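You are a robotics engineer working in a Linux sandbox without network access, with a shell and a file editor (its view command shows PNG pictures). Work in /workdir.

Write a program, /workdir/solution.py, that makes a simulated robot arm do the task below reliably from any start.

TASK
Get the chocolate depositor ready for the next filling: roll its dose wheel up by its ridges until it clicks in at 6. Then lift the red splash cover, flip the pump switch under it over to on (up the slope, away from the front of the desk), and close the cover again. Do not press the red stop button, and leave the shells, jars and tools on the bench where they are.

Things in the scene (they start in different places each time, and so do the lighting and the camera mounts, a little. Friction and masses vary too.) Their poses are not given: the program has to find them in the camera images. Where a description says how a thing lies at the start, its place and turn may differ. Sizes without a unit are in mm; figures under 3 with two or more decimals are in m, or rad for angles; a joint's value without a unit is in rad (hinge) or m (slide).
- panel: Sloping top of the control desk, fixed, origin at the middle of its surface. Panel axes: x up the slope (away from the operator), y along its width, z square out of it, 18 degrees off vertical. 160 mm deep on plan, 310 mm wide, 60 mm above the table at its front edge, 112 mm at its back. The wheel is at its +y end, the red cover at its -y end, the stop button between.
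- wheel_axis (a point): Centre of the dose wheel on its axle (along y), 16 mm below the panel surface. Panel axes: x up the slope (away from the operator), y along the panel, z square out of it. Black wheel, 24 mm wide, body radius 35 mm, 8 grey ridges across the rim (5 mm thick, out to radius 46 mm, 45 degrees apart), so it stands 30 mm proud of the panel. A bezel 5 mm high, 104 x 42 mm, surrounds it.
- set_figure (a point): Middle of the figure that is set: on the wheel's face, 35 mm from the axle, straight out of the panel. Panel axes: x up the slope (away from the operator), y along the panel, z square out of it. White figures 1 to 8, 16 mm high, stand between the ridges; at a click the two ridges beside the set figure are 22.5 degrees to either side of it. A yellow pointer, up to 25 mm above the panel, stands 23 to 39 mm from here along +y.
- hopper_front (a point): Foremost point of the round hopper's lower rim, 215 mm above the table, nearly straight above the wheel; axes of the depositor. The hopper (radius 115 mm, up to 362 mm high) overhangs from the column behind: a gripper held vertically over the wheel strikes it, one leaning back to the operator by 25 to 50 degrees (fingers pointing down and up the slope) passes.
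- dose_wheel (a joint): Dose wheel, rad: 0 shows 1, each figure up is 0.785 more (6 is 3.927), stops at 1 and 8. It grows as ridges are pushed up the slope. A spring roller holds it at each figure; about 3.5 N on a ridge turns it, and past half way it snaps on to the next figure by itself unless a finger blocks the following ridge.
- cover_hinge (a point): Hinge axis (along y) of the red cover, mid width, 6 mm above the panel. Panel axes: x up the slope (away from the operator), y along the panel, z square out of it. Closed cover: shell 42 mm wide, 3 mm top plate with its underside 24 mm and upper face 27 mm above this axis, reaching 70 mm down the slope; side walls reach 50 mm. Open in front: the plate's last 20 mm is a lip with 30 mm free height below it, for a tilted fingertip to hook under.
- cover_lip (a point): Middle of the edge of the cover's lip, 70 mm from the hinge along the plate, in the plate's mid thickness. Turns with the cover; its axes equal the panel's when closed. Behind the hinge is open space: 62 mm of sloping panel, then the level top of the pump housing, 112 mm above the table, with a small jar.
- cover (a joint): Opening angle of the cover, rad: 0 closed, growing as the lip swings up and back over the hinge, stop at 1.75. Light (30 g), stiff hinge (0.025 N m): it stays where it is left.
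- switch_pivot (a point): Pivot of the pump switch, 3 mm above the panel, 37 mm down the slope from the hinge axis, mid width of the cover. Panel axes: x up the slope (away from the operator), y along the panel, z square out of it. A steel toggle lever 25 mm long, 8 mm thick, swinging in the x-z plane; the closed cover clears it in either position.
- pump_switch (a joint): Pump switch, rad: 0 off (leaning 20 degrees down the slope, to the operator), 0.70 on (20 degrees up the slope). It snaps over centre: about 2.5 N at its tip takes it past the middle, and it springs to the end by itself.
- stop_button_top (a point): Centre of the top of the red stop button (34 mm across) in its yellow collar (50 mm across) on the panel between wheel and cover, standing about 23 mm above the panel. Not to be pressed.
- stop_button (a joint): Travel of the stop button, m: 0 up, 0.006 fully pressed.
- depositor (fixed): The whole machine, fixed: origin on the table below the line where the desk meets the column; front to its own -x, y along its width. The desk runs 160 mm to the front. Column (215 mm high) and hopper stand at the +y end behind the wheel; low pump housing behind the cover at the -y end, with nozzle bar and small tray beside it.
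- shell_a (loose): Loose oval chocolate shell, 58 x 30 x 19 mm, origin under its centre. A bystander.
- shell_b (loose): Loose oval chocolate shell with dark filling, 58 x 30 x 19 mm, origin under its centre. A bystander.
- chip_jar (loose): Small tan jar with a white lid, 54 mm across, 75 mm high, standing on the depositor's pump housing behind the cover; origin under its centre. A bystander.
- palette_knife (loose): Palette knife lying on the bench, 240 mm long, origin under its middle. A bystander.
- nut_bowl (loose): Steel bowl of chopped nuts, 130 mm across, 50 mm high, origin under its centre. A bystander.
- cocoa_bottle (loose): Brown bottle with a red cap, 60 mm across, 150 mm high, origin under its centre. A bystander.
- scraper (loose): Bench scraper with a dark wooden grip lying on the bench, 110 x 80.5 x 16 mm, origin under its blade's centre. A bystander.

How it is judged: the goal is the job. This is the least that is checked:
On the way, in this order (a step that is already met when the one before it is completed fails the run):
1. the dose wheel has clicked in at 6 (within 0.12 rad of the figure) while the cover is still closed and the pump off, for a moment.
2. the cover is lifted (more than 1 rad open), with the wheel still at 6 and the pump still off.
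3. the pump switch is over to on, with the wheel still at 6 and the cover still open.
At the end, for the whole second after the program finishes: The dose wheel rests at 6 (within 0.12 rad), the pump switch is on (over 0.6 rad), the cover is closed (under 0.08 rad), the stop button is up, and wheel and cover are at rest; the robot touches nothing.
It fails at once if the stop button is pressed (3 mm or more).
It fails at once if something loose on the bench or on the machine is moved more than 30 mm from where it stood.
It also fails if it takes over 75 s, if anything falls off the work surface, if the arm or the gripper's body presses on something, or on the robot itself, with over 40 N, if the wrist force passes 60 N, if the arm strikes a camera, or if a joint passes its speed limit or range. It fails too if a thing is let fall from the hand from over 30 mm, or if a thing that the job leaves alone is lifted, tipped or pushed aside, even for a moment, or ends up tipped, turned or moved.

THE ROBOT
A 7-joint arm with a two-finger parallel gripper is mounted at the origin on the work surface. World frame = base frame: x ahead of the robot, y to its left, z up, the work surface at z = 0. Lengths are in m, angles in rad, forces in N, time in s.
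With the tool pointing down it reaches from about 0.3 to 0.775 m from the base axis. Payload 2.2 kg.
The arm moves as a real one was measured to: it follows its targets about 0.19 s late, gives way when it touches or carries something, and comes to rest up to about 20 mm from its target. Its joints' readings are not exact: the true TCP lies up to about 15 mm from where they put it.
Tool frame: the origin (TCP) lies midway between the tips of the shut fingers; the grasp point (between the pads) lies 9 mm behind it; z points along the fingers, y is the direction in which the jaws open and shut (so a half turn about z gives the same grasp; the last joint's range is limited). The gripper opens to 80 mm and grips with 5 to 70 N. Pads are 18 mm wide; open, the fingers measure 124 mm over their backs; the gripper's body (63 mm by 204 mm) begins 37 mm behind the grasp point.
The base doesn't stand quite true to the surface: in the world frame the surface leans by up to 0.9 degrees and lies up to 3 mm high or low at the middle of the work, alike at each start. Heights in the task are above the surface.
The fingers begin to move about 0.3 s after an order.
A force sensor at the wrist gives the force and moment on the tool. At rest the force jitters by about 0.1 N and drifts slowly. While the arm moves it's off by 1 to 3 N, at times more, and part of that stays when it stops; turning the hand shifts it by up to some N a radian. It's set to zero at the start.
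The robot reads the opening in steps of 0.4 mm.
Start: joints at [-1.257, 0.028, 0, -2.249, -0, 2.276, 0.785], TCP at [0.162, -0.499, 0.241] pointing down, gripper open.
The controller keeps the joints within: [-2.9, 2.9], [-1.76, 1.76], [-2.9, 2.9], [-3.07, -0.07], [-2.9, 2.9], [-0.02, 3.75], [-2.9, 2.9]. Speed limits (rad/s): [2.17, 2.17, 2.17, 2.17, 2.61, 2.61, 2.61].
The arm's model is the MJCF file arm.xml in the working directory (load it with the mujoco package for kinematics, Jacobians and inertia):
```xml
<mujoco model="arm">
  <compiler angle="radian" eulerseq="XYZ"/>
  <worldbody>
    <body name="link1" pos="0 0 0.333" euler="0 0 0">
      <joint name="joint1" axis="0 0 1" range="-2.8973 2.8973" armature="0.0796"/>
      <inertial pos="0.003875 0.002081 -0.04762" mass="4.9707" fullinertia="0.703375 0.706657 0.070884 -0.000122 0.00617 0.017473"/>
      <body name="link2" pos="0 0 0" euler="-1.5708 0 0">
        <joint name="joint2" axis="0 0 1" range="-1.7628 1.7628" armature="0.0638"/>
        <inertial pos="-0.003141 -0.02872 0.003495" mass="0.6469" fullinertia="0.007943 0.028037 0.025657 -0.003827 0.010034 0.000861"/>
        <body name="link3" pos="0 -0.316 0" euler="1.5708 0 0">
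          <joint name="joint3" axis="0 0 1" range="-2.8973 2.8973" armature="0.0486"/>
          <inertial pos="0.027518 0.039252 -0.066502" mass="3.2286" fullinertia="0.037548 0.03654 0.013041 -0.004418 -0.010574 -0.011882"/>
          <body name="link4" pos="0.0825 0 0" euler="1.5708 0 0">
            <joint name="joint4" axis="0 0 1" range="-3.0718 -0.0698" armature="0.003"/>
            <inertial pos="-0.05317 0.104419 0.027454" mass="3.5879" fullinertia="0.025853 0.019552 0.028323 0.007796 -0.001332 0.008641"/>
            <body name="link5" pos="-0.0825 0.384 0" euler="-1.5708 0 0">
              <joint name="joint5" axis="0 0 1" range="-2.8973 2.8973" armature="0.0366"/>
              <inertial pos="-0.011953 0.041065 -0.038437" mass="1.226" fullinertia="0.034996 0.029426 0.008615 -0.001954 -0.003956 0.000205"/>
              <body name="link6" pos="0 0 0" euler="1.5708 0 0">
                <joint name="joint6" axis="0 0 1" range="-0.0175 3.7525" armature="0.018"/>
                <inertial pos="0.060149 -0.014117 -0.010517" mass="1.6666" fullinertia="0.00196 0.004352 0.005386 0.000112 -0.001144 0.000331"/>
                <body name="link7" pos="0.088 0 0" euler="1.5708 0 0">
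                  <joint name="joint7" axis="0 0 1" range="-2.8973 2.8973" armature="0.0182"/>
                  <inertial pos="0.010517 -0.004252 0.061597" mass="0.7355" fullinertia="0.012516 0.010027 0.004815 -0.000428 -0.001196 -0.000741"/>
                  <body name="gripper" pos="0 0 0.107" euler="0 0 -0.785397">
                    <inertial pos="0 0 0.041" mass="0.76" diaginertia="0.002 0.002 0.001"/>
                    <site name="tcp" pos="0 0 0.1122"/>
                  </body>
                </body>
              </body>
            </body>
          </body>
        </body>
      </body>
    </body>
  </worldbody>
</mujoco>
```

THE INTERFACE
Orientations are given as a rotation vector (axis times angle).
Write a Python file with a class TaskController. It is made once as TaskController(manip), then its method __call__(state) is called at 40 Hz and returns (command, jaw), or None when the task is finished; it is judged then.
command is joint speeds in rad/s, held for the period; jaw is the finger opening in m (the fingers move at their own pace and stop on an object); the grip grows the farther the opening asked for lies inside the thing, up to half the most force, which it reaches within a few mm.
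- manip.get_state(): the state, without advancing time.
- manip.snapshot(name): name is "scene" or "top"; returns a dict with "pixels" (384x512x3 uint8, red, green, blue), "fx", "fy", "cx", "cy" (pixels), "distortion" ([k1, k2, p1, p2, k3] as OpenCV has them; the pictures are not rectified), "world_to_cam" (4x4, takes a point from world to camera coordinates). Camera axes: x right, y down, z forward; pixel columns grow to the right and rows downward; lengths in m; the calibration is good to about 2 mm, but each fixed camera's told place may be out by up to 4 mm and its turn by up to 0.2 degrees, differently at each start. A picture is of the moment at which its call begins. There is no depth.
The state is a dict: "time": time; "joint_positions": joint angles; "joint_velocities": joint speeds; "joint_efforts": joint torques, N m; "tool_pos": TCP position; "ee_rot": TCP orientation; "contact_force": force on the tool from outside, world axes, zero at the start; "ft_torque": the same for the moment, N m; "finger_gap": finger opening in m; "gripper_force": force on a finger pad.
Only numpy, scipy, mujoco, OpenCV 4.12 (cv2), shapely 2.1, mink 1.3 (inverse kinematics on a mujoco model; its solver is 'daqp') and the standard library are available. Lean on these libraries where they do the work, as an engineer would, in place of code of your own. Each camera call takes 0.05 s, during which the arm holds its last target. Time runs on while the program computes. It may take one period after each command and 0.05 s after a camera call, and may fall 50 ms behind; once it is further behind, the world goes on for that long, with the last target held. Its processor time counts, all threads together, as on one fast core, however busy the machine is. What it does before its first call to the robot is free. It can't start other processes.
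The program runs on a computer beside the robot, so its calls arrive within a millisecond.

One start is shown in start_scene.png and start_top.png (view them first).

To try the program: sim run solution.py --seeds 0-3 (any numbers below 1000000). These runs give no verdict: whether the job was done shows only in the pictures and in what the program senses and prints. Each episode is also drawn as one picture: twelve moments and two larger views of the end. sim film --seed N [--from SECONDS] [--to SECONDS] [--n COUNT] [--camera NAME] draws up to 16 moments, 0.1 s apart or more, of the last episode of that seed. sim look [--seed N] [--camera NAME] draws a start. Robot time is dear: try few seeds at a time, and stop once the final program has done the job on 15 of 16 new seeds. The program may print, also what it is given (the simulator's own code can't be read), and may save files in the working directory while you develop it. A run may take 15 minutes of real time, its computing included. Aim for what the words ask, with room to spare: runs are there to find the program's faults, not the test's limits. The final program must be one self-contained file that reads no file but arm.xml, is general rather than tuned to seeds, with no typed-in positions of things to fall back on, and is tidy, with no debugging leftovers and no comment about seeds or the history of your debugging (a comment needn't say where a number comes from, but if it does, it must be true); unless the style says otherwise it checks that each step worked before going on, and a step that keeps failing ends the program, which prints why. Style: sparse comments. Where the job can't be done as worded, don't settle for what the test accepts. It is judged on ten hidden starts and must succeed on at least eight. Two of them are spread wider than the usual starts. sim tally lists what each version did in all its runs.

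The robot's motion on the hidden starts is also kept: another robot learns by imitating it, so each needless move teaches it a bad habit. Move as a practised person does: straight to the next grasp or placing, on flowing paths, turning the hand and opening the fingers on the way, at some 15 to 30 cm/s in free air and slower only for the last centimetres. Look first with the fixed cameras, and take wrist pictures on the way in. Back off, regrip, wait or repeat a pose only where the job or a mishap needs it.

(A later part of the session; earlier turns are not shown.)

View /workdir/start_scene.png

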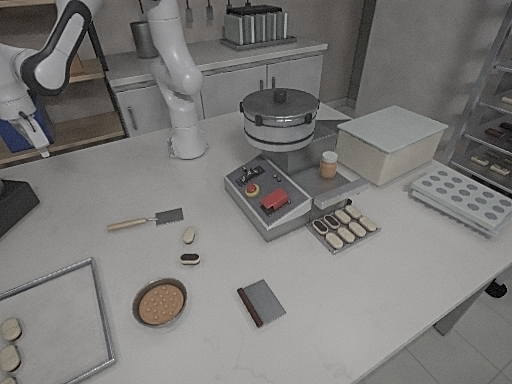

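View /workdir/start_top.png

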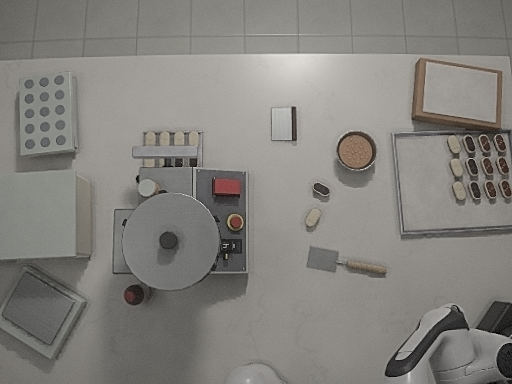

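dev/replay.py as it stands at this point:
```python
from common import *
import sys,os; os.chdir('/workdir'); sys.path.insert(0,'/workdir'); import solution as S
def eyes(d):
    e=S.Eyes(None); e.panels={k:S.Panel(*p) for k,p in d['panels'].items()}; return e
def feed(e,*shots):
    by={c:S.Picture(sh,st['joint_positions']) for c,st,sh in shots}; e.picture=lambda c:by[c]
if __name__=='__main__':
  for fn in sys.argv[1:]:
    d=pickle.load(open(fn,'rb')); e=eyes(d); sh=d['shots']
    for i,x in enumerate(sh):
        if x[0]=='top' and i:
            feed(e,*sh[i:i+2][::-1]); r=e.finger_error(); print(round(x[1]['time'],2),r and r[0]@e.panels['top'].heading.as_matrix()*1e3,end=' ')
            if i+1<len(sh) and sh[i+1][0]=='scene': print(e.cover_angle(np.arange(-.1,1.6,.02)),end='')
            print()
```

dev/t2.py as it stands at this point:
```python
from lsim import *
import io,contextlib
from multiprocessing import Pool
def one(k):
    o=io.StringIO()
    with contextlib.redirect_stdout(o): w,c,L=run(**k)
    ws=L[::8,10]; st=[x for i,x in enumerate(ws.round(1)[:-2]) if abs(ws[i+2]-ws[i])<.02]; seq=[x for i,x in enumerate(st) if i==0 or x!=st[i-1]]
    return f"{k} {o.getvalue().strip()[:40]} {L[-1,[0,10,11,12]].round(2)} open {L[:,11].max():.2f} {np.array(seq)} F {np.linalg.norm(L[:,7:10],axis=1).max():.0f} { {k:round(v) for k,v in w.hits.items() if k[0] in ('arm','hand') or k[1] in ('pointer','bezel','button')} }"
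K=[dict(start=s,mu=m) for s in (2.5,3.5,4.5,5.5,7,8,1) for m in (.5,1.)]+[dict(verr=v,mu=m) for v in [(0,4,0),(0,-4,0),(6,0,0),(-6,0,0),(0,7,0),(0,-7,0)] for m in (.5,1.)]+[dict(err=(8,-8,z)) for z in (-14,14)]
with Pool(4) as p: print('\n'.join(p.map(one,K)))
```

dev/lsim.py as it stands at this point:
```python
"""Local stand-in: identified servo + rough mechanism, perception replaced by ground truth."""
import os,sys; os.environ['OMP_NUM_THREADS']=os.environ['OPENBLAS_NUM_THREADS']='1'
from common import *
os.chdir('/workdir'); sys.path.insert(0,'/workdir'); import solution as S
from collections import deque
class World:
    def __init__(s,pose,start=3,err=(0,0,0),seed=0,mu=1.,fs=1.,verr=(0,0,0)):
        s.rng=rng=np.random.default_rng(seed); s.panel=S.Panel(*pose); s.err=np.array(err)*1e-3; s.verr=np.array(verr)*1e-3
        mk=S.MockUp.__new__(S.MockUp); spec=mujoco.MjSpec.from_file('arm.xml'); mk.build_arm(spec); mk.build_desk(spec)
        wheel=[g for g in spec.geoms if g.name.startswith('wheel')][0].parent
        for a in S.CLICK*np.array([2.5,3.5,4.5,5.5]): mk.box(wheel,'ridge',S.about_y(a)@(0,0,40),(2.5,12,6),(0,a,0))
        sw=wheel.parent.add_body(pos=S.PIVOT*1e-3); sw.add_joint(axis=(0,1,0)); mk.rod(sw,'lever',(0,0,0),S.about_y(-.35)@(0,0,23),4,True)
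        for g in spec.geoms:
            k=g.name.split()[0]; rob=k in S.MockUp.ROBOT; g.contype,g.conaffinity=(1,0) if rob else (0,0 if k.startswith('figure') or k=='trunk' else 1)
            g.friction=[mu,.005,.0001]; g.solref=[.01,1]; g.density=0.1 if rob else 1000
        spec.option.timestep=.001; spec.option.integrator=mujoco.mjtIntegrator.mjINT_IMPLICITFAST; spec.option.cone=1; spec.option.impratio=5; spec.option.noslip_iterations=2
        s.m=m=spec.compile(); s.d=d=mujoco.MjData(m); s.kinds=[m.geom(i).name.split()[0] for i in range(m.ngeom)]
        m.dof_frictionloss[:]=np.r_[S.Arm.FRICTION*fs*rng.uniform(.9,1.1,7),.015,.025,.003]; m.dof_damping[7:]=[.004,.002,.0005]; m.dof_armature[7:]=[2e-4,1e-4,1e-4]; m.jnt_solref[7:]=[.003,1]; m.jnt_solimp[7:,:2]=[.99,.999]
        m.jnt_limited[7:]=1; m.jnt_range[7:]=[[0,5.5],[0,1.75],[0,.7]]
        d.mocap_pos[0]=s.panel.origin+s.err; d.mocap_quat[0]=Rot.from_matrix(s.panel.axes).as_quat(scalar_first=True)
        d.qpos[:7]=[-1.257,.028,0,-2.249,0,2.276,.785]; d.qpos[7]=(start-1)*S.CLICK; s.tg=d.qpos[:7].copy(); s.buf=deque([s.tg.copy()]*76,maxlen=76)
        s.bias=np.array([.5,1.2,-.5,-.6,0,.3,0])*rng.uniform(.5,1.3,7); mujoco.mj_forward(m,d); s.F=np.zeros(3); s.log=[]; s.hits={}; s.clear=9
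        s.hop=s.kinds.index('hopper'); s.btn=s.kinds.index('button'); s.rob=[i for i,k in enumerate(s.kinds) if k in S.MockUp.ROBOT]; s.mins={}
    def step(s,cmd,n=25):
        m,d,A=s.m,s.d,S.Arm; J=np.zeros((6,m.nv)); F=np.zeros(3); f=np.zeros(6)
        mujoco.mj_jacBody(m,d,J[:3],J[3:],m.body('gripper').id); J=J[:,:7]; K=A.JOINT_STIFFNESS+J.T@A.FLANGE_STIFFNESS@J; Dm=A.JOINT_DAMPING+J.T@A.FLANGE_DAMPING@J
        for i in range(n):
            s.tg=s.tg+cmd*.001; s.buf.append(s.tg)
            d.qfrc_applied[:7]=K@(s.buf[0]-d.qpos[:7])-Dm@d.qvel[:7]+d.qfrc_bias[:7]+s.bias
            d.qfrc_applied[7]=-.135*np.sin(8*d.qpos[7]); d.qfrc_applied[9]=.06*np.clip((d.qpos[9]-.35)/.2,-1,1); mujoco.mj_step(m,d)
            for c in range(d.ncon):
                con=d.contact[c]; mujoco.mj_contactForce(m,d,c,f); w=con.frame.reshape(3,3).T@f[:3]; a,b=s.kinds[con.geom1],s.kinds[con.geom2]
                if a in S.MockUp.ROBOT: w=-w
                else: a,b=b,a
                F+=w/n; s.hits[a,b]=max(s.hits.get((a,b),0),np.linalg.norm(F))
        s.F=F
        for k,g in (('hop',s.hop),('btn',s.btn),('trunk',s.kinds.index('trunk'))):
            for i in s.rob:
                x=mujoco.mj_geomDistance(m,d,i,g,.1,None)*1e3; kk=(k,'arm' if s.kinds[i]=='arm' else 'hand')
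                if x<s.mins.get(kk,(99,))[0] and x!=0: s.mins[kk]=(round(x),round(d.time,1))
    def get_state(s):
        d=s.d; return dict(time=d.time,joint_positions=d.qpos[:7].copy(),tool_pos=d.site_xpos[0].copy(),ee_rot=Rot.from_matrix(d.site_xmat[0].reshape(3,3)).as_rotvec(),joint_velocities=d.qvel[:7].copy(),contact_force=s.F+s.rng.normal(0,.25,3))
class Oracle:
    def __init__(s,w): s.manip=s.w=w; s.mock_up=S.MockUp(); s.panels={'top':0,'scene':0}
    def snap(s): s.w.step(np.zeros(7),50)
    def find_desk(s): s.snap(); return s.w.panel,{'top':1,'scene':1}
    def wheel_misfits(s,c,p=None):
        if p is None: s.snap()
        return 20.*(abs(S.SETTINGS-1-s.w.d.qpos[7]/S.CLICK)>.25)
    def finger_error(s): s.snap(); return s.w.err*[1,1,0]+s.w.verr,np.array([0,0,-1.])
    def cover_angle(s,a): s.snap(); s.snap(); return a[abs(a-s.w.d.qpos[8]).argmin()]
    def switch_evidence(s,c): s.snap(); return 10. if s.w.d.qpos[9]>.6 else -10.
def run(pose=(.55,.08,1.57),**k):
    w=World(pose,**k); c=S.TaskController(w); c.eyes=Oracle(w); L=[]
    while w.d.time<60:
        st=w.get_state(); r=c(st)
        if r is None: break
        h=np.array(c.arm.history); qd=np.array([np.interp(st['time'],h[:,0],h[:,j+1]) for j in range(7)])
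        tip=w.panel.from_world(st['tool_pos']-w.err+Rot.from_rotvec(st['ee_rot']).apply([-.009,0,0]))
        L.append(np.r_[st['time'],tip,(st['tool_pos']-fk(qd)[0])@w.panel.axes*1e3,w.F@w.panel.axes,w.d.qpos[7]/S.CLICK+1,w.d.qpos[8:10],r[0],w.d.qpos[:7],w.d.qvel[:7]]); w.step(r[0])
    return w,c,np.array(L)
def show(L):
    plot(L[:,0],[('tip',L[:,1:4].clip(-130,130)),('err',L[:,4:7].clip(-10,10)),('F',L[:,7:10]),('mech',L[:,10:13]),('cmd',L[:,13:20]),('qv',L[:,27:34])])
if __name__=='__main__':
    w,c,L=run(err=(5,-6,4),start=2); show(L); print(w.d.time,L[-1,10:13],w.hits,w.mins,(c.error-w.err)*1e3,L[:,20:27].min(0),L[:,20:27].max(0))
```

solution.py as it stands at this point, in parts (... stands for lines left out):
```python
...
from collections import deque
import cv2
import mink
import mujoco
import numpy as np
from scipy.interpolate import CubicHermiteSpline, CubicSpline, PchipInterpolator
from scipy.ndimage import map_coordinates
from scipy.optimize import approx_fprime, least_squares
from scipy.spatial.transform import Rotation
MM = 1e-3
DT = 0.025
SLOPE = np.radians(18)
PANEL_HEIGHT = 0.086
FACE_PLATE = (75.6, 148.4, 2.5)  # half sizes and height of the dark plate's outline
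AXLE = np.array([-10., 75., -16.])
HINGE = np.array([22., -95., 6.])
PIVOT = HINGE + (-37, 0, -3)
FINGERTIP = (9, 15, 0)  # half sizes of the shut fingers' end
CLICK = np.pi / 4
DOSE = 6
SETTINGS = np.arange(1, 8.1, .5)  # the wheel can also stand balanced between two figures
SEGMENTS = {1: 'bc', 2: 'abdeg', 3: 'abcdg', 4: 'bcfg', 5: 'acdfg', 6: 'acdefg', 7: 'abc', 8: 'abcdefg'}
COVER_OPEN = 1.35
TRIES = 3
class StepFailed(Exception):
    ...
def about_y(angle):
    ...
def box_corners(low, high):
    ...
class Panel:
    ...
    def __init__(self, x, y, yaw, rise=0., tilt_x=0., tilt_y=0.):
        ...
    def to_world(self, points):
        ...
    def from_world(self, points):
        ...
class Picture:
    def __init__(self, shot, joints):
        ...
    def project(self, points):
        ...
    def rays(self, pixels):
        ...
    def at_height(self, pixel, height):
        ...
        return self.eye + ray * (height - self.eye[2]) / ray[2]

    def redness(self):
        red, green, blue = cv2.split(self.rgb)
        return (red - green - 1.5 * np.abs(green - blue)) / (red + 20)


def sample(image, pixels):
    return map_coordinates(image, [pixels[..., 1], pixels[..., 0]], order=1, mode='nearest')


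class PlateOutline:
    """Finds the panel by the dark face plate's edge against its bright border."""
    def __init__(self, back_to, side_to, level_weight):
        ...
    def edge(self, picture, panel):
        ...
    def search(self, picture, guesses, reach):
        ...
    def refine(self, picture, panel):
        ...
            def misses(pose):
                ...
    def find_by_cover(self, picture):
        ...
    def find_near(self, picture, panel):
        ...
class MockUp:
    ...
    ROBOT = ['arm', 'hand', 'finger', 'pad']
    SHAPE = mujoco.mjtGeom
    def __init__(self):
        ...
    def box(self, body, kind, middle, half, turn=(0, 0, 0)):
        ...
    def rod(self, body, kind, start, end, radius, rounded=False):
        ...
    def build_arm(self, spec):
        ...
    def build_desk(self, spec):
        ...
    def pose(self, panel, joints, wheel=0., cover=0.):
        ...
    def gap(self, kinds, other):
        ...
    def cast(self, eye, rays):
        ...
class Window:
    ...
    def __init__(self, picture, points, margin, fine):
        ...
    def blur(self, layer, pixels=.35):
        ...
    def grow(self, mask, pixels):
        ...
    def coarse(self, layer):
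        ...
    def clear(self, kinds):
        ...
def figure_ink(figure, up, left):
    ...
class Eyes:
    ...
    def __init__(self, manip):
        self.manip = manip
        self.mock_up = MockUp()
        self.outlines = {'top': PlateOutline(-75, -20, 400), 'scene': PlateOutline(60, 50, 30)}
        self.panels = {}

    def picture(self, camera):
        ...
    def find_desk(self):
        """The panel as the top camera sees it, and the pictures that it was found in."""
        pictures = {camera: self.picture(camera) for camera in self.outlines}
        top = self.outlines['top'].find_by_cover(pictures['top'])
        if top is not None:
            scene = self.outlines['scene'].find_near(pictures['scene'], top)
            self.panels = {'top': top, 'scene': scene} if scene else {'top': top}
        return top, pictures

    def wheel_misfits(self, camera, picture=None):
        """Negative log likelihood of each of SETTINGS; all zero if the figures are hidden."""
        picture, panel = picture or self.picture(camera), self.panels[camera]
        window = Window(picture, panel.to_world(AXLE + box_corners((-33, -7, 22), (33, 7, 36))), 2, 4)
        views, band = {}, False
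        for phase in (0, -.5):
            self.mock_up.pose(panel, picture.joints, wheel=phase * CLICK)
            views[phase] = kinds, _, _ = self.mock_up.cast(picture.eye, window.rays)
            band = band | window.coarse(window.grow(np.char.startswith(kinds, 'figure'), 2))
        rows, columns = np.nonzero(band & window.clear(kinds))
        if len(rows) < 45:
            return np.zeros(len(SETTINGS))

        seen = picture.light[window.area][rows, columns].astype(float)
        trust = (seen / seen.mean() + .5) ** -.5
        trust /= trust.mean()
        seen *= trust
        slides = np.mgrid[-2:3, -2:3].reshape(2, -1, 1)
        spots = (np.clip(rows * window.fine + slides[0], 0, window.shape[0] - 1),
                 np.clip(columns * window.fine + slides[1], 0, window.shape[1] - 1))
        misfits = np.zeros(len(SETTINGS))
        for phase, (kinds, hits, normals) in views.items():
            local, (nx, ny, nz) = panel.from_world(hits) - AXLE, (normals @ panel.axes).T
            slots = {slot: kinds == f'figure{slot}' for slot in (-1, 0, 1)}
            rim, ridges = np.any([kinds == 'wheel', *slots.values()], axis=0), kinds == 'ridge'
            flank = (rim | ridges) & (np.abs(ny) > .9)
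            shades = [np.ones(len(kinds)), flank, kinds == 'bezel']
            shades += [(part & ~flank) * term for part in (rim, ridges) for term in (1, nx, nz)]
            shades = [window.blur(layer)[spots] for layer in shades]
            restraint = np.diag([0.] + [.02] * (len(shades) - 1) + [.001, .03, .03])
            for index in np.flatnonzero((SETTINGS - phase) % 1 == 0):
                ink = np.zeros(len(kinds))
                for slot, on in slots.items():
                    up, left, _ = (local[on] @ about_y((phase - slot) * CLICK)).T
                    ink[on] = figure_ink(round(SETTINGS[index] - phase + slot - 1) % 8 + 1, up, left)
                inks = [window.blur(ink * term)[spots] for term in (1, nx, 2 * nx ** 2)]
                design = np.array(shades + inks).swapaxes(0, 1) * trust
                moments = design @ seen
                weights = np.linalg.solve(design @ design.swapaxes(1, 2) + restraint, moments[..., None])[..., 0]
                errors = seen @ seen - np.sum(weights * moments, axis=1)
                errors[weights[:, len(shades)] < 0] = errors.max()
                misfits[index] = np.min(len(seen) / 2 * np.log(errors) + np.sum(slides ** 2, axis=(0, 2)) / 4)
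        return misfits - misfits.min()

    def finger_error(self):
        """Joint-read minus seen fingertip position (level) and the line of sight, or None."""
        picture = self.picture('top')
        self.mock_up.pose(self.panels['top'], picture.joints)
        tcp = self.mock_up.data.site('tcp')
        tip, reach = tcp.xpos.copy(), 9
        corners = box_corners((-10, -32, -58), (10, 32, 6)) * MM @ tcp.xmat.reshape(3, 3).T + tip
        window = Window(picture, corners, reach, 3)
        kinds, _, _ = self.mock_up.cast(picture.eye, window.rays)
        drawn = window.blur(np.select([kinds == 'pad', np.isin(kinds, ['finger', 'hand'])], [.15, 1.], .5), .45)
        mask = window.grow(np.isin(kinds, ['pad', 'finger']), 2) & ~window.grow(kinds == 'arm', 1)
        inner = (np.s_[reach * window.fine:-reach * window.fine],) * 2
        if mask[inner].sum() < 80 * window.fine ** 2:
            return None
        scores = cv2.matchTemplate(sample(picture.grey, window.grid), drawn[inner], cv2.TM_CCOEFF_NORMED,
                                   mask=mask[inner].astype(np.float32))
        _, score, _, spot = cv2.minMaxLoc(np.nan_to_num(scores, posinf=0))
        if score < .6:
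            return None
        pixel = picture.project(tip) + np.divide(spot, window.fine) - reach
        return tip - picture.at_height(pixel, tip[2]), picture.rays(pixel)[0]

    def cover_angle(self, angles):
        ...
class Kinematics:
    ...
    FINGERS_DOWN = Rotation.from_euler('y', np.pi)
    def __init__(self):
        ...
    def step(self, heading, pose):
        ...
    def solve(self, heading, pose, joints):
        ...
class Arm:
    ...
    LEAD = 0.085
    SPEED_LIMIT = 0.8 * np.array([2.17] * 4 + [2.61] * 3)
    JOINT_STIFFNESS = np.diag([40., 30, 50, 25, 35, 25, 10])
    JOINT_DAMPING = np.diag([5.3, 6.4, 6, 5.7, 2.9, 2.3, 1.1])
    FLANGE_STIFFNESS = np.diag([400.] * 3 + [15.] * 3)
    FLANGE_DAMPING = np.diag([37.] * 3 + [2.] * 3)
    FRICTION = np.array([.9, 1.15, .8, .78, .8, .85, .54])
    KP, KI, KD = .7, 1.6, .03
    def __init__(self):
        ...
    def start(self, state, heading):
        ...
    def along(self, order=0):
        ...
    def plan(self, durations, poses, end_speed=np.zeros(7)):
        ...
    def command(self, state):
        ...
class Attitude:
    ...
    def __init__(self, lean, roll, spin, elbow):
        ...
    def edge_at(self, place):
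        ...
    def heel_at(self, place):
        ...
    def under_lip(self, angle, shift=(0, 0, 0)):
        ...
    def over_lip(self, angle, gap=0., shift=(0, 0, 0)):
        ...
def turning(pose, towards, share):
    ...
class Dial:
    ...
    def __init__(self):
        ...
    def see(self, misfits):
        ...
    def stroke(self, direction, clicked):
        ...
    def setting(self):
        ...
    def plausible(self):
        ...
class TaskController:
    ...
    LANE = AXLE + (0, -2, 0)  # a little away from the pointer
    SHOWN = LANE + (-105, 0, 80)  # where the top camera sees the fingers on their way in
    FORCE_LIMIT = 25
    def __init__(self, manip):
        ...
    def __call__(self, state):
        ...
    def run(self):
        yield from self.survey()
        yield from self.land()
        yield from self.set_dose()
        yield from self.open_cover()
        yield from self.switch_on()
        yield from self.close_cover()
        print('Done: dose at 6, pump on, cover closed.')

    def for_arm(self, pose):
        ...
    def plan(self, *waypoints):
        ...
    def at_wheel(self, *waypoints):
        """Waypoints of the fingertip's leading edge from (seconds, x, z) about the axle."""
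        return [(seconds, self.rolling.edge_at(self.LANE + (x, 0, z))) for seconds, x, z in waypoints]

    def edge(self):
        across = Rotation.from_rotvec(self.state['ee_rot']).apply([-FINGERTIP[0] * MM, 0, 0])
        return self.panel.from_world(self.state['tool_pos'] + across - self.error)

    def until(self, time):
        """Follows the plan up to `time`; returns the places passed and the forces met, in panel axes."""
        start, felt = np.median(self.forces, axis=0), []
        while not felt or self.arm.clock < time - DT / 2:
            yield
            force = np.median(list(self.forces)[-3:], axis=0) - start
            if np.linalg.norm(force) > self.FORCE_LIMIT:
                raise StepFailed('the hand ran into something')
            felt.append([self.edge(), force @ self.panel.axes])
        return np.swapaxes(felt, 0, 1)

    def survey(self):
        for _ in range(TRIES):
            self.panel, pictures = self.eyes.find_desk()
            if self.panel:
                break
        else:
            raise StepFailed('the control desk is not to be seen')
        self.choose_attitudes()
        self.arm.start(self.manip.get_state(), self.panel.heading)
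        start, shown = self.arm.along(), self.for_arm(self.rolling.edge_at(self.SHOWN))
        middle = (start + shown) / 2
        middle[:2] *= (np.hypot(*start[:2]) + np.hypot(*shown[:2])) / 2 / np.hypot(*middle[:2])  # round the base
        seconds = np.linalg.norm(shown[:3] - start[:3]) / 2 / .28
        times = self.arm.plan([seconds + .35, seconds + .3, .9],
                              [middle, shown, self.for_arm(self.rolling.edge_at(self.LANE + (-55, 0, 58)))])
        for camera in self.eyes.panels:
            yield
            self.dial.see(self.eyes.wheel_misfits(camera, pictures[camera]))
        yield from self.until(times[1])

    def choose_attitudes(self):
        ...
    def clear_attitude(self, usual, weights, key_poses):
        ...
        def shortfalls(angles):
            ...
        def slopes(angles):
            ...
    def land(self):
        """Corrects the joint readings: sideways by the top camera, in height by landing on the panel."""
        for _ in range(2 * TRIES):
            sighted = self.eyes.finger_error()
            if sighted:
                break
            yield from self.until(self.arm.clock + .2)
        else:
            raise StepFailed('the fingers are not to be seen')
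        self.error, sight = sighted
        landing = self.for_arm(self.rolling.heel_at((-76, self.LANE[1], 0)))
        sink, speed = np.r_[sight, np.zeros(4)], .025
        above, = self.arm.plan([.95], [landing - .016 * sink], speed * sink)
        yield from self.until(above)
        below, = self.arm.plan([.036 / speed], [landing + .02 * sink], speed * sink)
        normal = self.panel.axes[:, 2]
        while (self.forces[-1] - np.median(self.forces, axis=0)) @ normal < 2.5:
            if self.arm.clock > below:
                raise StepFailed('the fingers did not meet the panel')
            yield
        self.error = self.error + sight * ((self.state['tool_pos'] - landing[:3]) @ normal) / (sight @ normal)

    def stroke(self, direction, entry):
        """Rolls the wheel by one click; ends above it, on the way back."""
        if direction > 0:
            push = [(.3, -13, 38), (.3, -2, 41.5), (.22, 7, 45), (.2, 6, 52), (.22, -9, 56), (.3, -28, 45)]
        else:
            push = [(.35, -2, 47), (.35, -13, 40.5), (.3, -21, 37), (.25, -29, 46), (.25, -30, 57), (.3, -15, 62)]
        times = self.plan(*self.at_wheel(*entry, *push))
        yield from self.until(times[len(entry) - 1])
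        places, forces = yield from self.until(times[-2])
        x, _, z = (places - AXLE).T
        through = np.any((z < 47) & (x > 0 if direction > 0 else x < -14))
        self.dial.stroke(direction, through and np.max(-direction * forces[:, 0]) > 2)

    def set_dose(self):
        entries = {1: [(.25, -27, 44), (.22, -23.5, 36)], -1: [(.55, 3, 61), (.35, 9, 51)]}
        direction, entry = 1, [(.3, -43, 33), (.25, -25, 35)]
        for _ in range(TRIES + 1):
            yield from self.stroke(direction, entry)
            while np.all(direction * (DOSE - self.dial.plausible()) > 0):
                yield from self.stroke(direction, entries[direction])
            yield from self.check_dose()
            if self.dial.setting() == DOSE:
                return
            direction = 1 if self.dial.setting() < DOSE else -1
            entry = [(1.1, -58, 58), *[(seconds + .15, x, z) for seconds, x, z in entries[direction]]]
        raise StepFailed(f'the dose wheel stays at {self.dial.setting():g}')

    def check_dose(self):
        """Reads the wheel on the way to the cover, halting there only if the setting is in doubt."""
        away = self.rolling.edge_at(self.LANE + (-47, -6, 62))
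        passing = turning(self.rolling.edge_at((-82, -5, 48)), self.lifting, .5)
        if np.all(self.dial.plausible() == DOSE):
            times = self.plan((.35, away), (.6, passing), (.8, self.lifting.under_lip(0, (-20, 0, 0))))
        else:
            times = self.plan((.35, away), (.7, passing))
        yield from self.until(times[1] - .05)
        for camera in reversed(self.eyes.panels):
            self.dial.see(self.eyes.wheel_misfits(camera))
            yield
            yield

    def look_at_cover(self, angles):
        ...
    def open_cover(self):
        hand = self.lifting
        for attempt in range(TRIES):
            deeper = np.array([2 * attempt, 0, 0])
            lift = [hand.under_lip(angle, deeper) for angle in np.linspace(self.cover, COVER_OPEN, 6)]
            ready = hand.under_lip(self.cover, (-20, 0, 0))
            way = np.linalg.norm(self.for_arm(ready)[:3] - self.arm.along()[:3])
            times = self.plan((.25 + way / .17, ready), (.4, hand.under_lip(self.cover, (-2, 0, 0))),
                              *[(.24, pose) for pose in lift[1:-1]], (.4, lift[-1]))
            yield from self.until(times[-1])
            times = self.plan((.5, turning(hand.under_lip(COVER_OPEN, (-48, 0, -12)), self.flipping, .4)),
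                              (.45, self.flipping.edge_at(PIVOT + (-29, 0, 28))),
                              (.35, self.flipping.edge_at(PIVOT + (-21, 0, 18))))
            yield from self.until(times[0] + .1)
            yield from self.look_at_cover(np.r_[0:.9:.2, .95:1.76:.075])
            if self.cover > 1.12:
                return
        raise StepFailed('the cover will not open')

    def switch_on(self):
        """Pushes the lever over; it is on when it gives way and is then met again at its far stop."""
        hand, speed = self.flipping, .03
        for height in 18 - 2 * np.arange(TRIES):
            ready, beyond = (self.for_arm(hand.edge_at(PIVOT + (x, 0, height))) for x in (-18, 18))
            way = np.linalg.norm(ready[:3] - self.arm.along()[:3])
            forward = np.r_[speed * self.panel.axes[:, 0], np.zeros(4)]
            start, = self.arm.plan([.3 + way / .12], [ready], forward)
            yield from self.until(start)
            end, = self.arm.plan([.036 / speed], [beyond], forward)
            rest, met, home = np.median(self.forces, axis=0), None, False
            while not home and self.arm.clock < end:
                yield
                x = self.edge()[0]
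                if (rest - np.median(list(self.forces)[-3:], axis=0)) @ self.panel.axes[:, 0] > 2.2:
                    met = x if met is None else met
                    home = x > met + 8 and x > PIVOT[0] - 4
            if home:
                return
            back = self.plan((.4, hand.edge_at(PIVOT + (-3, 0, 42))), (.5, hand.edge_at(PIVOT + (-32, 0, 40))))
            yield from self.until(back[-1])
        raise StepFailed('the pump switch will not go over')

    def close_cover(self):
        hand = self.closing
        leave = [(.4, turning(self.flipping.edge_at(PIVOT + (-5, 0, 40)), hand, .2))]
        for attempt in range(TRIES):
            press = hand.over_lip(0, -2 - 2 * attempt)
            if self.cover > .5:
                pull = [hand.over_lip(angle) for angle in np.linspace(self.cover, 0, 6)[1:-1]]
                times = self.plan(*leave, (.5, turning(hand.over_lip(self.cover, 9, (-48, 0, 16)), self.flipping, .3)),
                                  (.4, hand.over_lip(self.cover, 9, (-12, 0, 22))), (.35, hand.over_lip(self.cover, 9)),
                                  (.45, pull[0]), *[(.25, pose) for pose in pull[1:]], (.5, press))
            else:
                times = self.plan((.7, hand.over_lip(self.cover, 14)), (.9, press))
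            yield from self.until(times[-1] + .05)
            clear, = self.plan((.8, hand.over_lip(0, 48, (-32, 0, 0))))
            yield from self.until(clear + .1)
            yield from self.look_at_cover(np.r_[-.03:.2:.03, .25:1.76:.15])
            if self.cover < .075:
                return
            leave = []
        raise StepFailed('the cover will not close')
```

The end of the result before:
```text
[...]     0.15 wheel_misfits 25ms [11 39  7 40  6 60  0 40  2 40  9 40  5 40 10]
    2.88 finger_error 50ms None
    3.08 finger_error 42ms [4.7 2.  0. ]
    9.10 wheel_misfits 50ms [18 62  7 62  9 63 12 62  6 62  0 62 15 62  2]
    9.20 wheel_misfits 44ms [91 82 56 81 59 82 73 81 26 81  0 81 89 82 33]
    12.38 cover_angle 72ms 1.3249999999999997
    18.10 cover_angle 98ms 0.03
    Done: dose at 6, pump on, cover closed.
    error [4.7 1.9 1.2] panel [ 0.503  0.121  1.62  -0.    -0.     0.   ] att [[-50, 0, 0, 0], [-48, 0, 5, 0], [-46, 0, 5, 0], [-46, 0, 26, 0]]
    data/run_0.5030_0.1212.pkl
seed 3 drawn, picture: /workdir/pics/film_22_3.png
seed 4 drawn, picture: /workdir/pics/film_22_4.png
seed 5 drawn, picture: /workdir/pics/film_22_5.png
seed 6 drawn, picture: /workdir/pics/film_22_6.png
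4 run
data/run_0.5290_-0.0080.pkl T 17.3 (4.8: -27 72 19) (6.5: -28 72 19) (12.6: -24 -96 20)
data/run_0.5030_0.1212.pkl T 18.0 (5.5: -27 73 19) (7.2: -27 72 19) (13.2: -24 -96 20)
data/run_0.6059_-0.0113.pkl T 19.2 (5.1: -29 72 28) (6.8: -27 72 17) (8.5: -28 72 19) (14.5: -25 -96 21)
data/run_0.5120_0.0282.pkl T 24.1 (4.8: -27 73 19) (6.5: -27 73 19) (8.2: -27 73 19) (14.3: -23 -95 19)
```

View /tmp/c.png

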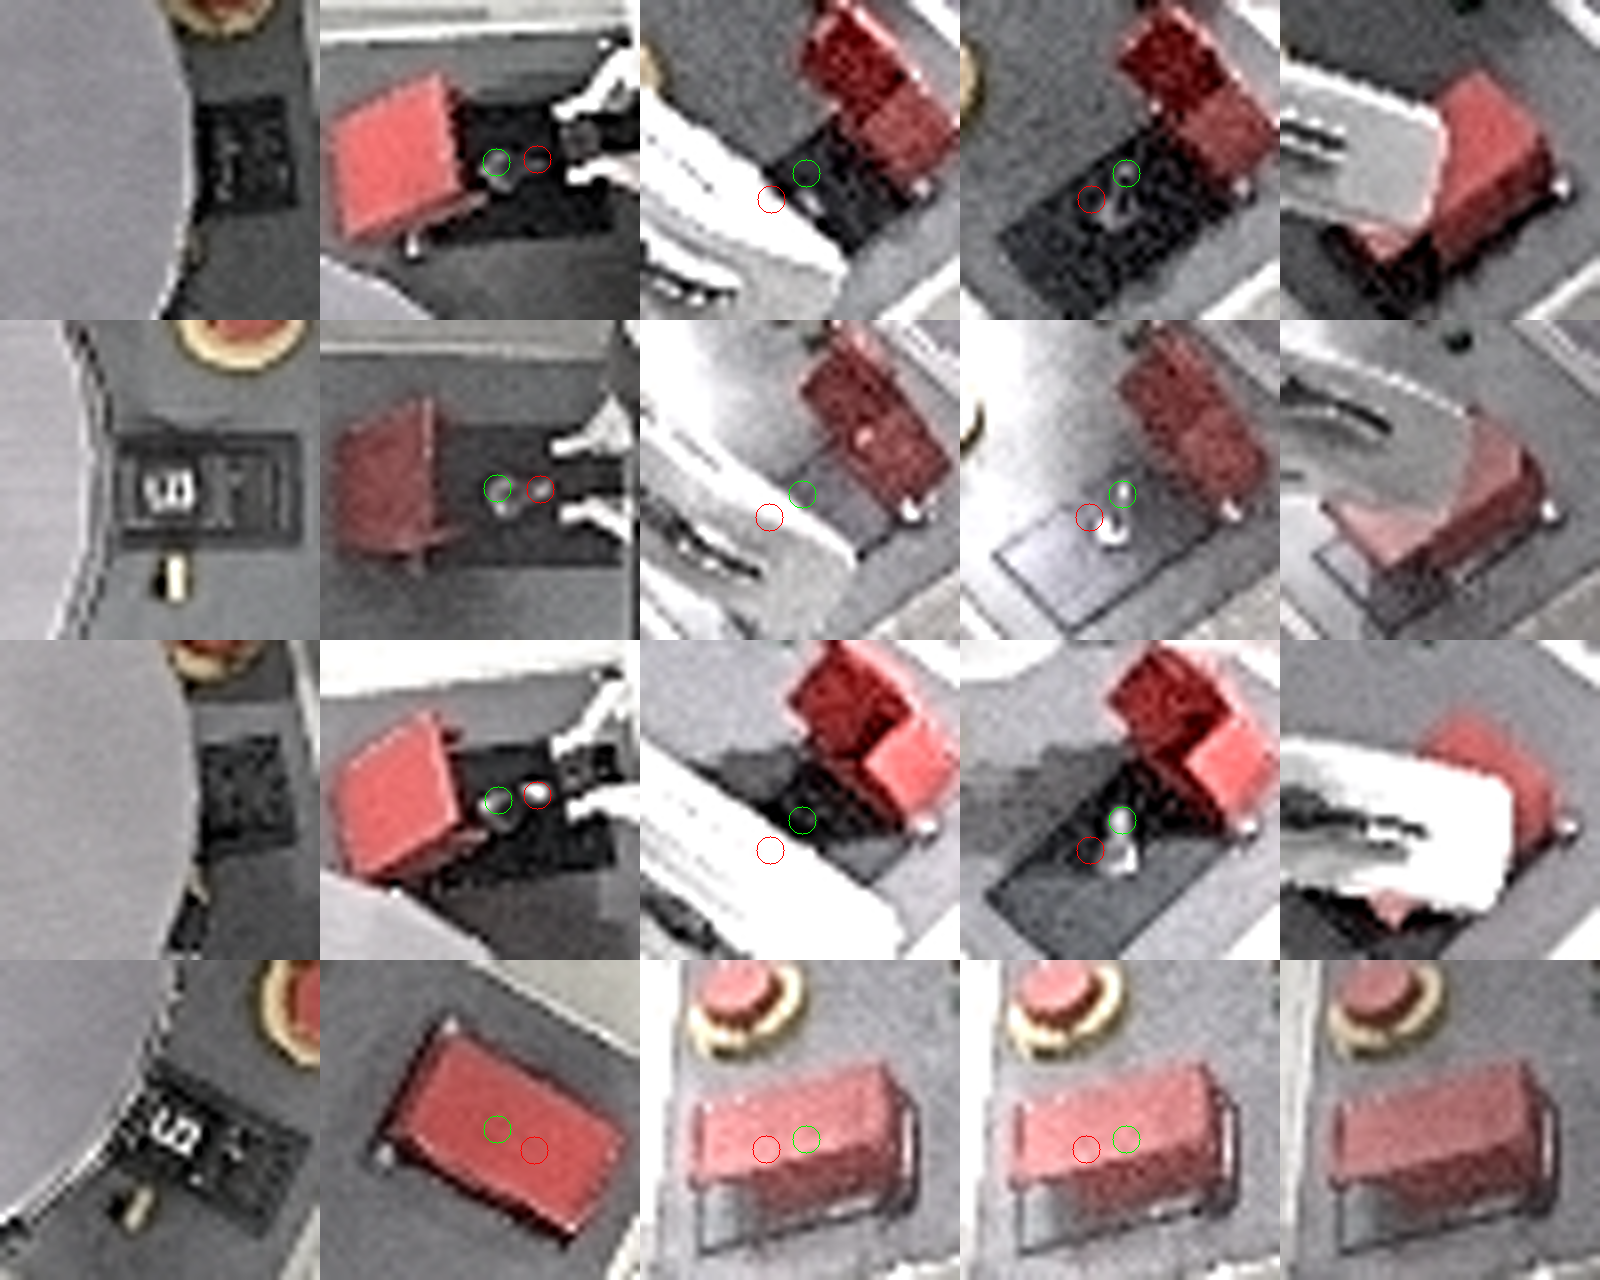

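```bash
cd /workdir/dev; cat > fe.py <<'E'
from replay import *
import glob
om=cv2.minMaxLoc; mt=cv2.matchTemplate; T=[]
def spy(a,b,m,mask):
    r=mt(a,b,m,mask=mask); _,sc,_,(x,y)=om(np.nan_to_num(r,posinf=0)); print('   score %.2f mask %d'%(sc,mask.sum()/9),end=' ')
    c=a[y:y+b.shape[0],x:x+b.shape[1]]; f=lambda i:cv2.resize(np.pad(i,((0,99),(0,99)))[:95,:75],None,fx=2,fy=2); T.append(np.vstack([f(c),f(b*200*(mask*.7+.3))])); return r
cv2.matchTemplate=spy
for fn in sorted(glob.glob('data/run_*'),key=os.path.getmtime)[-int(sys.argv[1]):]:
    d=pickle.load(open(fn,'rb')); e=eyes(d)
    for x in [x for x in d['shots'][2:] if x[0]=='top'][:2]:
        feed(e,x); r=e.finger_error(); print(round(x[1]['time'],2),r and r[0]@e.panels['top'].heading.as_matrix()*1e3)
cv2.imwrite('/tmp/a.png',np.hstack(T).clip(0,255).astype('uint8'))
E
python fe.py 5
```

View /tmp/a.png

```text
   score 0.83 mask 243 2.98 [-2.9408  0.3258 -0.    ]
   score 0.89 mask 230 10.28 [-0.2042  0.9119 -0.    ]
   score 0.91 mask 266 2.58 [-2.4836 -3.5222 -0.    ]
   score 0.84 mask 257 8.47 [-1.5281 -3.7103  0.    ]
   score 0.59 mask 247 2.83 None
   score 0.63 mask 241 3.02 [ 1.7268 -4.7912  0.    ]
   score 0.70 mask 266 2.73 [ 1.683  -1.3461  0.    ]
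   score 0.83 mask 252 10.47 [-1.3806 -1.7413 -0.    ]
   score 0.71 mask 249 2.6 [ 2.9863 -5.9095 -0.    ]
   score 0.74 mask 236 10.18 [ 0.0431 -6.4709  0.    ]
```

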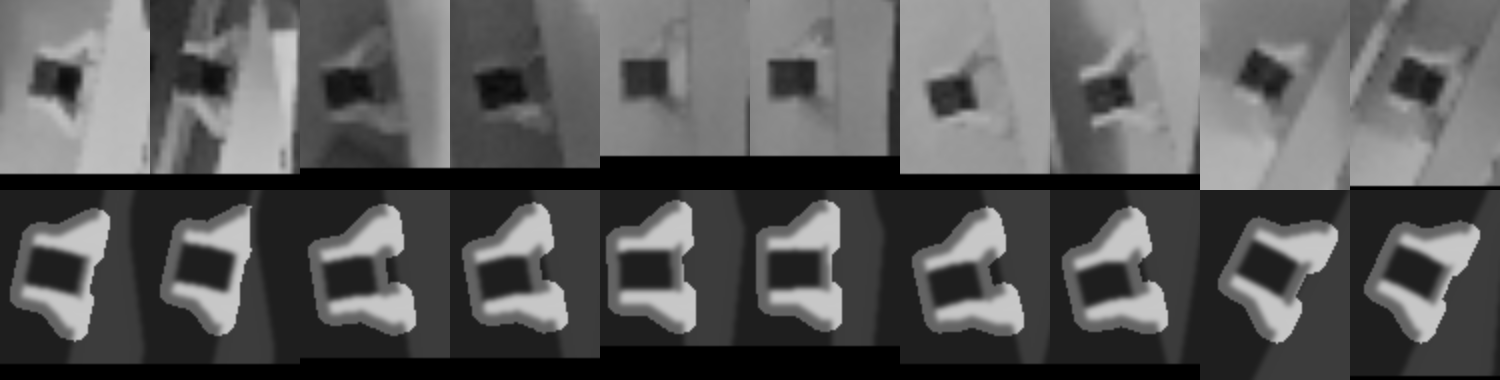

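```bash
cd /workdir; python - <<'E'
s=open('solution.py').read()
a=s.index("        drawn = window.blur(np.select"); b=s.index("        return tip - picture.at_height")
s=s[:a]+'''        near = window.grow(np.isin(kinds, ['pad', 'finger']), 2) & ~window.grow(kinds == 'arm', 1)
        rows, columns = np.multiply(np.nonzero(window.coarse(near)), window.fine)
        if len(rows) < 100:
            return None
        pad, white = (window.blur(np.isin(kinds, parts), .45)[rows, columns] for parts in (['pad'], ['finger', 'hand']))
        slide = np.zeros(2)
        for steps in (np.arange(-reach, reach + 1), np.linspace(-1, 1, 9)):
            slides = slide + np.stack(np.meshgrid(steps, steps), -1).reshape(-1, 2)
            pixels = window.grid[rows, columns] + slides[:, None]
            seen, behind = sample(picture.grey, pixels), sample(self.first['top'].grey, pixels)
            weights, errors = regress(np.stack(np.broadcast_arrays(pad, white, (1 - pad - white) * behind), 1), seen)
            _, errors_without = regress(np.stack([np.ones_like(behind), behind], 1), seen)
            best = np.argmax((errors_without - errors) * (weights[:, 0] < .65 * weights[:, 1]))
            slide = slides[best]
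        if errors[best] > .55 * errors_without[best]:
            return None
        pixel = picture.project(tip) + slide
'''+s[b:]
s=s.replace("tip, reach = tcp.xpos.copy(), 9","tip, reach = tcp.xpos.copy(), 8").replace("Window(picture, corners, reach, 3)","Window(picture, corners, 1, 3)")
s=s.replace('''def sample(image''','''def regress(layers, seen, restraint=1e-3):
    """Weights and squared errors for many fits at once; layers are (fit, layer, pixel)."""
    moments = layers @ seen[..., None].astype(float)
    weights = np.linalg.solve(layers @ layers.swapaxes(1, 2) + np.eye(layers.shape[1]) * restraint, moments)
    return weights[..., 0], np.sum(seen ** 2, axis=-1) - np.sum(weights * moments, axis=(1, 2))


def sample(image''')
s=s.replace('''                design = np.array(shades + inks).swapaxes(0, 1) * trust
                moments = design @ seen
                weights = np.linalg.solve(design @ design.swapaxes(1, 2) + restraint, moments[..., None])[..., 0]
                errors = seen @ seen - np.sum(weights * moments, axis=1)
''','''                weights, errors = regress(np.stack(shades + inks, 1) * trust, seen, restraint)
''').replace("restraint = np.diag([0.] + [.02] * (len(shades) - 1) + [.001, .03, .03])","restraint = [0.] + [.02] * (len(shades) - 1) + [.001, .03, .03]")
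a=s.index('        """The panel as the top camera sees it, and'); b=s.index("    def wheel_misfits")
s=s[:a]+'''        """The panel as the top camera sees it, or None."""
        self.first = {camera: self.picture(camera) for camera in self.outlines}
        top = self.outlines['top'].find_by_cover(self.first['top'])
        if top:
            scene = self.outlines['scene'].find_near(self.first['scene'], top)
            self.panels = {'top': top, 'scene': scene} if scene else {'top': top}
        return top

'''+s[b:]
s=s.replace("        self.panels = {}\n","        self.first, self.panels = {}, {}\n").replace("self.panel, pictures = self.eyes.find_desk()","self.panel = self.eyes.find_desk()").replace("camera, pictures[camera])","camera, self.eyes.first[camera])").replace("PlateOutline(-75, -20, 400)","PlateOutline(-75, -20, 5000)")

s=s.replace('''        normal = self.panel.axes[:, 2]
        while (self.forces[-1] - np.median(self.forces, axis=0)) @ normal < 2.5:
            if self.arm.clock > below:
                raise StepFailed('the fingers did not meet the panel')
            yield
''','''        normal, landed = self.panel.axes[:, 2], False
        while not landed:
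            if self.arm.clock > below:
                raise StepFailed('the fingers did not meet the panel')
            before = self.state
            yield
            sinking = (self.state['tool_pos'] - before['tool_pos']) @ sight / (self.state['time'] - before['time'])
            landed = (self.forces[-1] - np.median(self.forces, axis=0)) @ normal > 2.5 and sinking < .6 * speed
''')
s=s.replace('''        """Rolls the wheel by one click; ends above it, on the way back."""''','''        """Rolls the wheel by one click and ends above it; returns whether the click was felt."""''')
s=s.replace('''        self.dial.stroke(direction, through and np.max(-direction * forces[:, 0]) > 2)
''','''        clicked = through and np.max(-direction * forces[:, 0]) > 2
        self.dial.stroke(direction, clicked)
        return clicked
''')
a=s.index("    def set_dose"); b=s.index("    def check_dose")
s=s[:a]+'''    def set_dose(self):
        entries = {1: [(.25, -27, 44), (.22, -23.5, 36)], -1: [(.55, 3, 61), (.35, 9, 51)]}
        direction, clicked = 1, False
        for attempt in range(TRIES + 1):
            if clicked:
                entry = [(1., -58, 58), *[(seconds + .15, x, z) for seconds, x, z in entries[direction]]]
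            else:
                if attempt:
                    shown, = self.plan((1.1, self.rolling.edge_at(self.SHOWN)))
                    yield from self.until(shown)
                yield from self.land()
                entry = [(.3, -43, 33), (.25, -25, 35)] if direction > 0 else [(.5, -42, 50), *entries[direction]]
            clicked = yield from self.stroke(direction, entry)
            while clicked and np.all(direction * (DOSE - self.dial.plausible()) > 0):
                clicked = yield from self.stroke(direction, entries[direction])
            yield from self.check_dose()
            if self.dial.setting() == DOSE:
                return
            direction = 1 if self.dial.setting() < DOSE else -1
        raise StepFailed(f'the dose wheel stays at {self.dial.setting():g}')

'''+s[b:]
s=s.replace("        yield from self.land()\n        yield from self.set_dose()","        yield from self.set_dose()")
s=s.replace("""            ready = hand.under_lip(self.cover, (-20, 0, 0))
""","""            if attempt:
                around, = self.plan((.8, hand.under_lip(self.cover, (-45, 0, 30))))
                yield from self.until(around)
            ready = hand.under_lip(self.cover, (-20, 0, 0))
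""")
a=s.index("    def close_cover")
s=s[:a]+'''    def close_cover(self):
        """Hooks over the lip and draws the cover down until its stop is felt."""
        hand = self.closing
        leave = [(.4, turning(self.flipping.edge_at(PIVOT + (-5, 0, 40)), hand, .2))]
        for _ in range(TRIES):
            way = [(.7, hand.over_lip(self.cover, 14))]
            if self.cover > .4:
                way = [*leave, (.5, turning(hand.over_lip(self.cover, 9, (-48, 0, 16)), self.flipping, .3)),
                       (.38, hand.over_lip(self.cover, 9, (-12, 0, 22))), (.33, hand.over_lip(self.cover, 9))]
                pull = [hand.over_lip(angle) for angle in np.linspace(self.cover, .14, 5)[1:]]
                way += zip((.45, .25, .25, .33), pull)
            times = self.plan(*way, (1., hand.over_lip(0, -9)))
            yield from self.until(times[-2])
            rest, seated = np.median(self.forces, axis=0), False
            while not seated and self.arm.clock < times[-1] + .2:
                yield
                seated = self.felt(rest)[2] > 3
            times = self.plan((.3, hand.over_lip(0, 8, (-2, 0, 0))), (.55, hand.over_lip(0, 48, (-32, 0, 0))))
            yield from self.until(times[-1] + .1)
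            yield from self.look_at_cover(np.r_[0:1.76:.125])
            if seated and self.cover < .2:
                return
            leave = []
        raise StepFailed('the cover will not close')
'''
s=s.replace('''    def until(self, time):''','''    def felt(self, rest):
        """The present force on the hand less `rest`, in panel axes."""
        return (np.median(list(self.forces)[-3:], axis=0) - rest) @ self.panel.axes

    def until(self, time):''')
s=s.replace('''        start, felt = np.median(self.forces, axis=0), []
        while not felt or self.arm.clock < time - DT / 2:
            yield
            force = np.median(list(self.forces)[-3:], axis=0) - start
            if np.linalg.norm(force) > self.FORCE_LIMIT:
                raise StepFailed('the hand ran into something')
            felt.append([self.edge(), force @ self.panel.axes])
        return np.swapaxes(felt, 0, 1)
''','''        rest, trace = np.median(self.forces, axis=0), []
        while not trace or self.arm.clock < time - DT / 2:
            yield
            force = self.felt(rest)
            if np.linalg.norm(force) > self.FORCE_LIMIT:
                raise StepFailed('the hand ran into something')
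            trace.append([self.edge(), force])
        return np.swapaxes(trace, 0, 1)
''').replace("if (rest - np.median(list(self.forces)[-3:], axis=0)) @ self.panel.axes[:, 0] > 2.2:","if self.felt(rest)[0] < -2.2:")
open('solution.py','w').write(s)
l=open('dev/lsim.py').read()
l=l.replace("return s.w.panel,{'top':1,'scene':1}","s.first={'top':1,'scene':1}; return s.w.panel").replace("def run(pose=(.55,.08,1.57),**k):","def run(pose=(.55,.08,1.57),fault=None,**k):").replace("        if r is None: break\n","        if r is None: break\n        if fault and FAULTS[fault](w,c): fault=None\n")
l=l.replace("def run(","""def setq(w,i,v,cond):
    if cond: w.d.qpos[i]=v; w.d.qvel[i]=0
    return cond
def bad(w,c):
    if w.d.time>5.0: c.error=c.error+[0,0,.012]; return True
FAULTS=dict(drop0=lambda w,c:setq(w,8,0,w.d.qpos[8]>1.2),drop5=lambda w,c:setq(w,8,.35,w.d.qpos[8]>1.33 and c.edge()[0]<15),
 swback=lambda w,c:setq(w,9,0,w.d.qpos[9]>.69),ajar=lambda w,c:setq(w,8,.3,w.d.qpos[9]>.6 and w.d.qpos[8]<.01 and c.edge()[2]>75),
 reopen=lambda w,c:setq(w,8,1.2,w.d.qpos[9]>.6 and w.d.qpos[8]<.01 and c.edge()[2]>82),wide=lambda w,c:setq(w,8,1.75,w.d.qpos[8]>1.33),
 slip=lambda w,c:setq(w,7,4*S.CLICK,w.d.qpos[7]>4.95*S.CLICK and c.edge()[0]<-60),over=lambda w,c:setq(w,7,6*S.CLICK,w.d.qpos[7]>4.95*S.CLICK and c.edge()[0]<-60),high=bad)
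def run(""")
open('dev/lsim.py','w').write(l)
E
cd dev; cat > fe.py <<'E'
from replay import *
import glob,time
for fn in sorted(glob.glob('data/run_*'),key=os.path.getmtime)[-int(sys.argv[1]):]:
    d=pickle.load(open(fn,'rb')); e=eyes(d); e.first={'top':S.Picture(d['shots'][0][2],0)}; R=[]; og=S.regress
    def spy(*a): r=og(*a); R.append(r); return r
    S.regress=spy
    for x in [x for x in d['shots'][2:] if x[0]=='top'][:3]:
        feed(e,x); t=time.time(); r=e.finger_error(); t=time.time()-t; b=np.argmax(R[-1][1]-R[-2][1]); print(round(x[1]['time'],2),r and (r[0]@e.panels['top'].heading.as_matrix()*1e3).round(1),'%.2f'%(R[-2][1][b]/R[-1][1][b]),R[-2][0][b].round(1),'%.0fms'%(t*1e3),end=' | ')
    S.regress=og; print()
E
python fe.py 5; sed -i 's/^K=.*/K=[dict(fault=f) for f in FAULTS]+[dict(start=2.5),dict(start=3.5),dict(verr=(0,6,0)),dict(verr=(0,-6,0))]/' t2.py; python t2.py
```

```text
2.98 [-2.7 -0.6 -0. ] 0.16 [ 51.8 172.6   1. ] 21ms | 10.28 [ 0.  0. -0.] 0.20 [ 39.3 150.2   0.8] 28ms | 14.07 [2.8 0.6 0. ] 0.28 [ 24.4 101.7   0.6] 20ms | 
2.58 [-0.4 -2.8 -0. ] 0.24 [ 31.4 110.4   0.7] 27ms | 8.47 [-0.4 -2.9  0. ] 0.28 [25.4 89.9  0.7] 31ms | 11.6 [-3.6 -5.4  0. ] 0.36 [ 39.9 131.9   0.4] 31ms | 
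2.83 [-0.2 -5.6  0. ] 0.20 [ 55.8 121.6   1. ] 29ms | 3.02 [-0.2 -5.7  0. ] 0.24 [ 55.  126.8   0.9] 23ms | 9.15 [-0.2 -5.7  0. ] 0.14 [ 51.5 136.3   0.9] 17ms | 
2.73 [-0. -0.  0.] 0.19 [ 57.8 152.9   1. ] 19ms | 10.47 [-0.6 -2.9 -0. ] 0.28 [ 53.6 153.6   0.9] 18ms | 13.6 [-0.6 -2.9  0. ] 0.33 [ 49.3 150.7   0.6] 18ms | 
2.6 [ 0.  -6.4 -0. ] 0.30 [ 50.8 137.2   0.8] 19ms | 10.18 [ 2.6 -5.2  0. ] 0.29 [ 45.3 126.1   0.8] 19ms | 13.3 [ 6.5 -6.5  0. ] 0.30 [ 30.2 119.7   0.6] 22ms | 
{'fault': 'drop0'} Done: dose at 6, pump on, cover closed. [22.98  6.01 -0.    0.7 ] open 1.38 [3. 4. 5. 6.] F 15 {}
{'fault': 'drop5'} Done: dose at 6, pump on, cover closed. [22.98  6.01 -0.    0.7 ] open 1.38 [3. 4. 5. 6.] F 15 {}
{'fault': 'swback'} Done: dose at 6, pump on, cover closed. [19.3   6.01 -0.    0.7 ] open 1.36 [3. 4. 5. 6.] F 15 {}
{'fault': 'ajar'} Done: dose at 6, pump on, cover closed. [21.68  6.01 -0.    0.7 ] open 1.36 [3. 4. 5. 6.] F 15 {}
{'fault': 'reopen'} Done: dose at 6, pump on, cover closed. [23.13  6.01  0.    0.7 ] open 1.36 [3. 4. 5. 6.] F 15 {}
{'fault': 'wide'} Done: dose at 6, pump on, cover closed. [19.3   6.01 -0.    0.7 ] open 1.75 [3. 4. 5. 6.] F 15 {}
{'fault': 'slip'} Done: dose at 6, pump on, cover closed. [23.45  6.01 -0.    0.7 ] open 1.36 [3. 4. 5. 6. 5. 6.] F 15 {}
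{'fault': 'over'} Done: dose at 6, pump on, cover closed. [24.15  5.99 -0.    0.7 ] open 1.36 [3. 4. 5. 6. 7. 6.] F 19 {}
{'fault': 'high'} Done: dose at 6, pump on, cover closed. [25.15  6.01 -0.    0.7 ] open 1.36 [3. 4. 5. 6.] F 15 {}
{'start': 2.5} Done: dose at 6, pump on, cover closed. [19.25  6.02 -0.    0.7 ] open 1.36 [2.5 4.  5.  6. ] F 16 {}
{'start': 3.5} Done: dose at 6, pump on, cover closed. [17.52  6.02 -0.    0.7 ] open 1.36 [3.5 5.  6. ] F 16 {}
{'verr': (0, 6, 0)} Done: dose at 6, pump on, cover closed. [19.   6.  -0.   0.7] open 1.46 [3. 4. 5. 6.] F 18 {('pad', 'bezel'): 18, ('finger', 'bezel'): 18}
{'verr': (0, -6, 0)} Done: dose at 6, pump on, cover closed. [19.65  6.    0.    0.7 ] open 1.26 [3. 4. 5. 6.] F 21 {}
```

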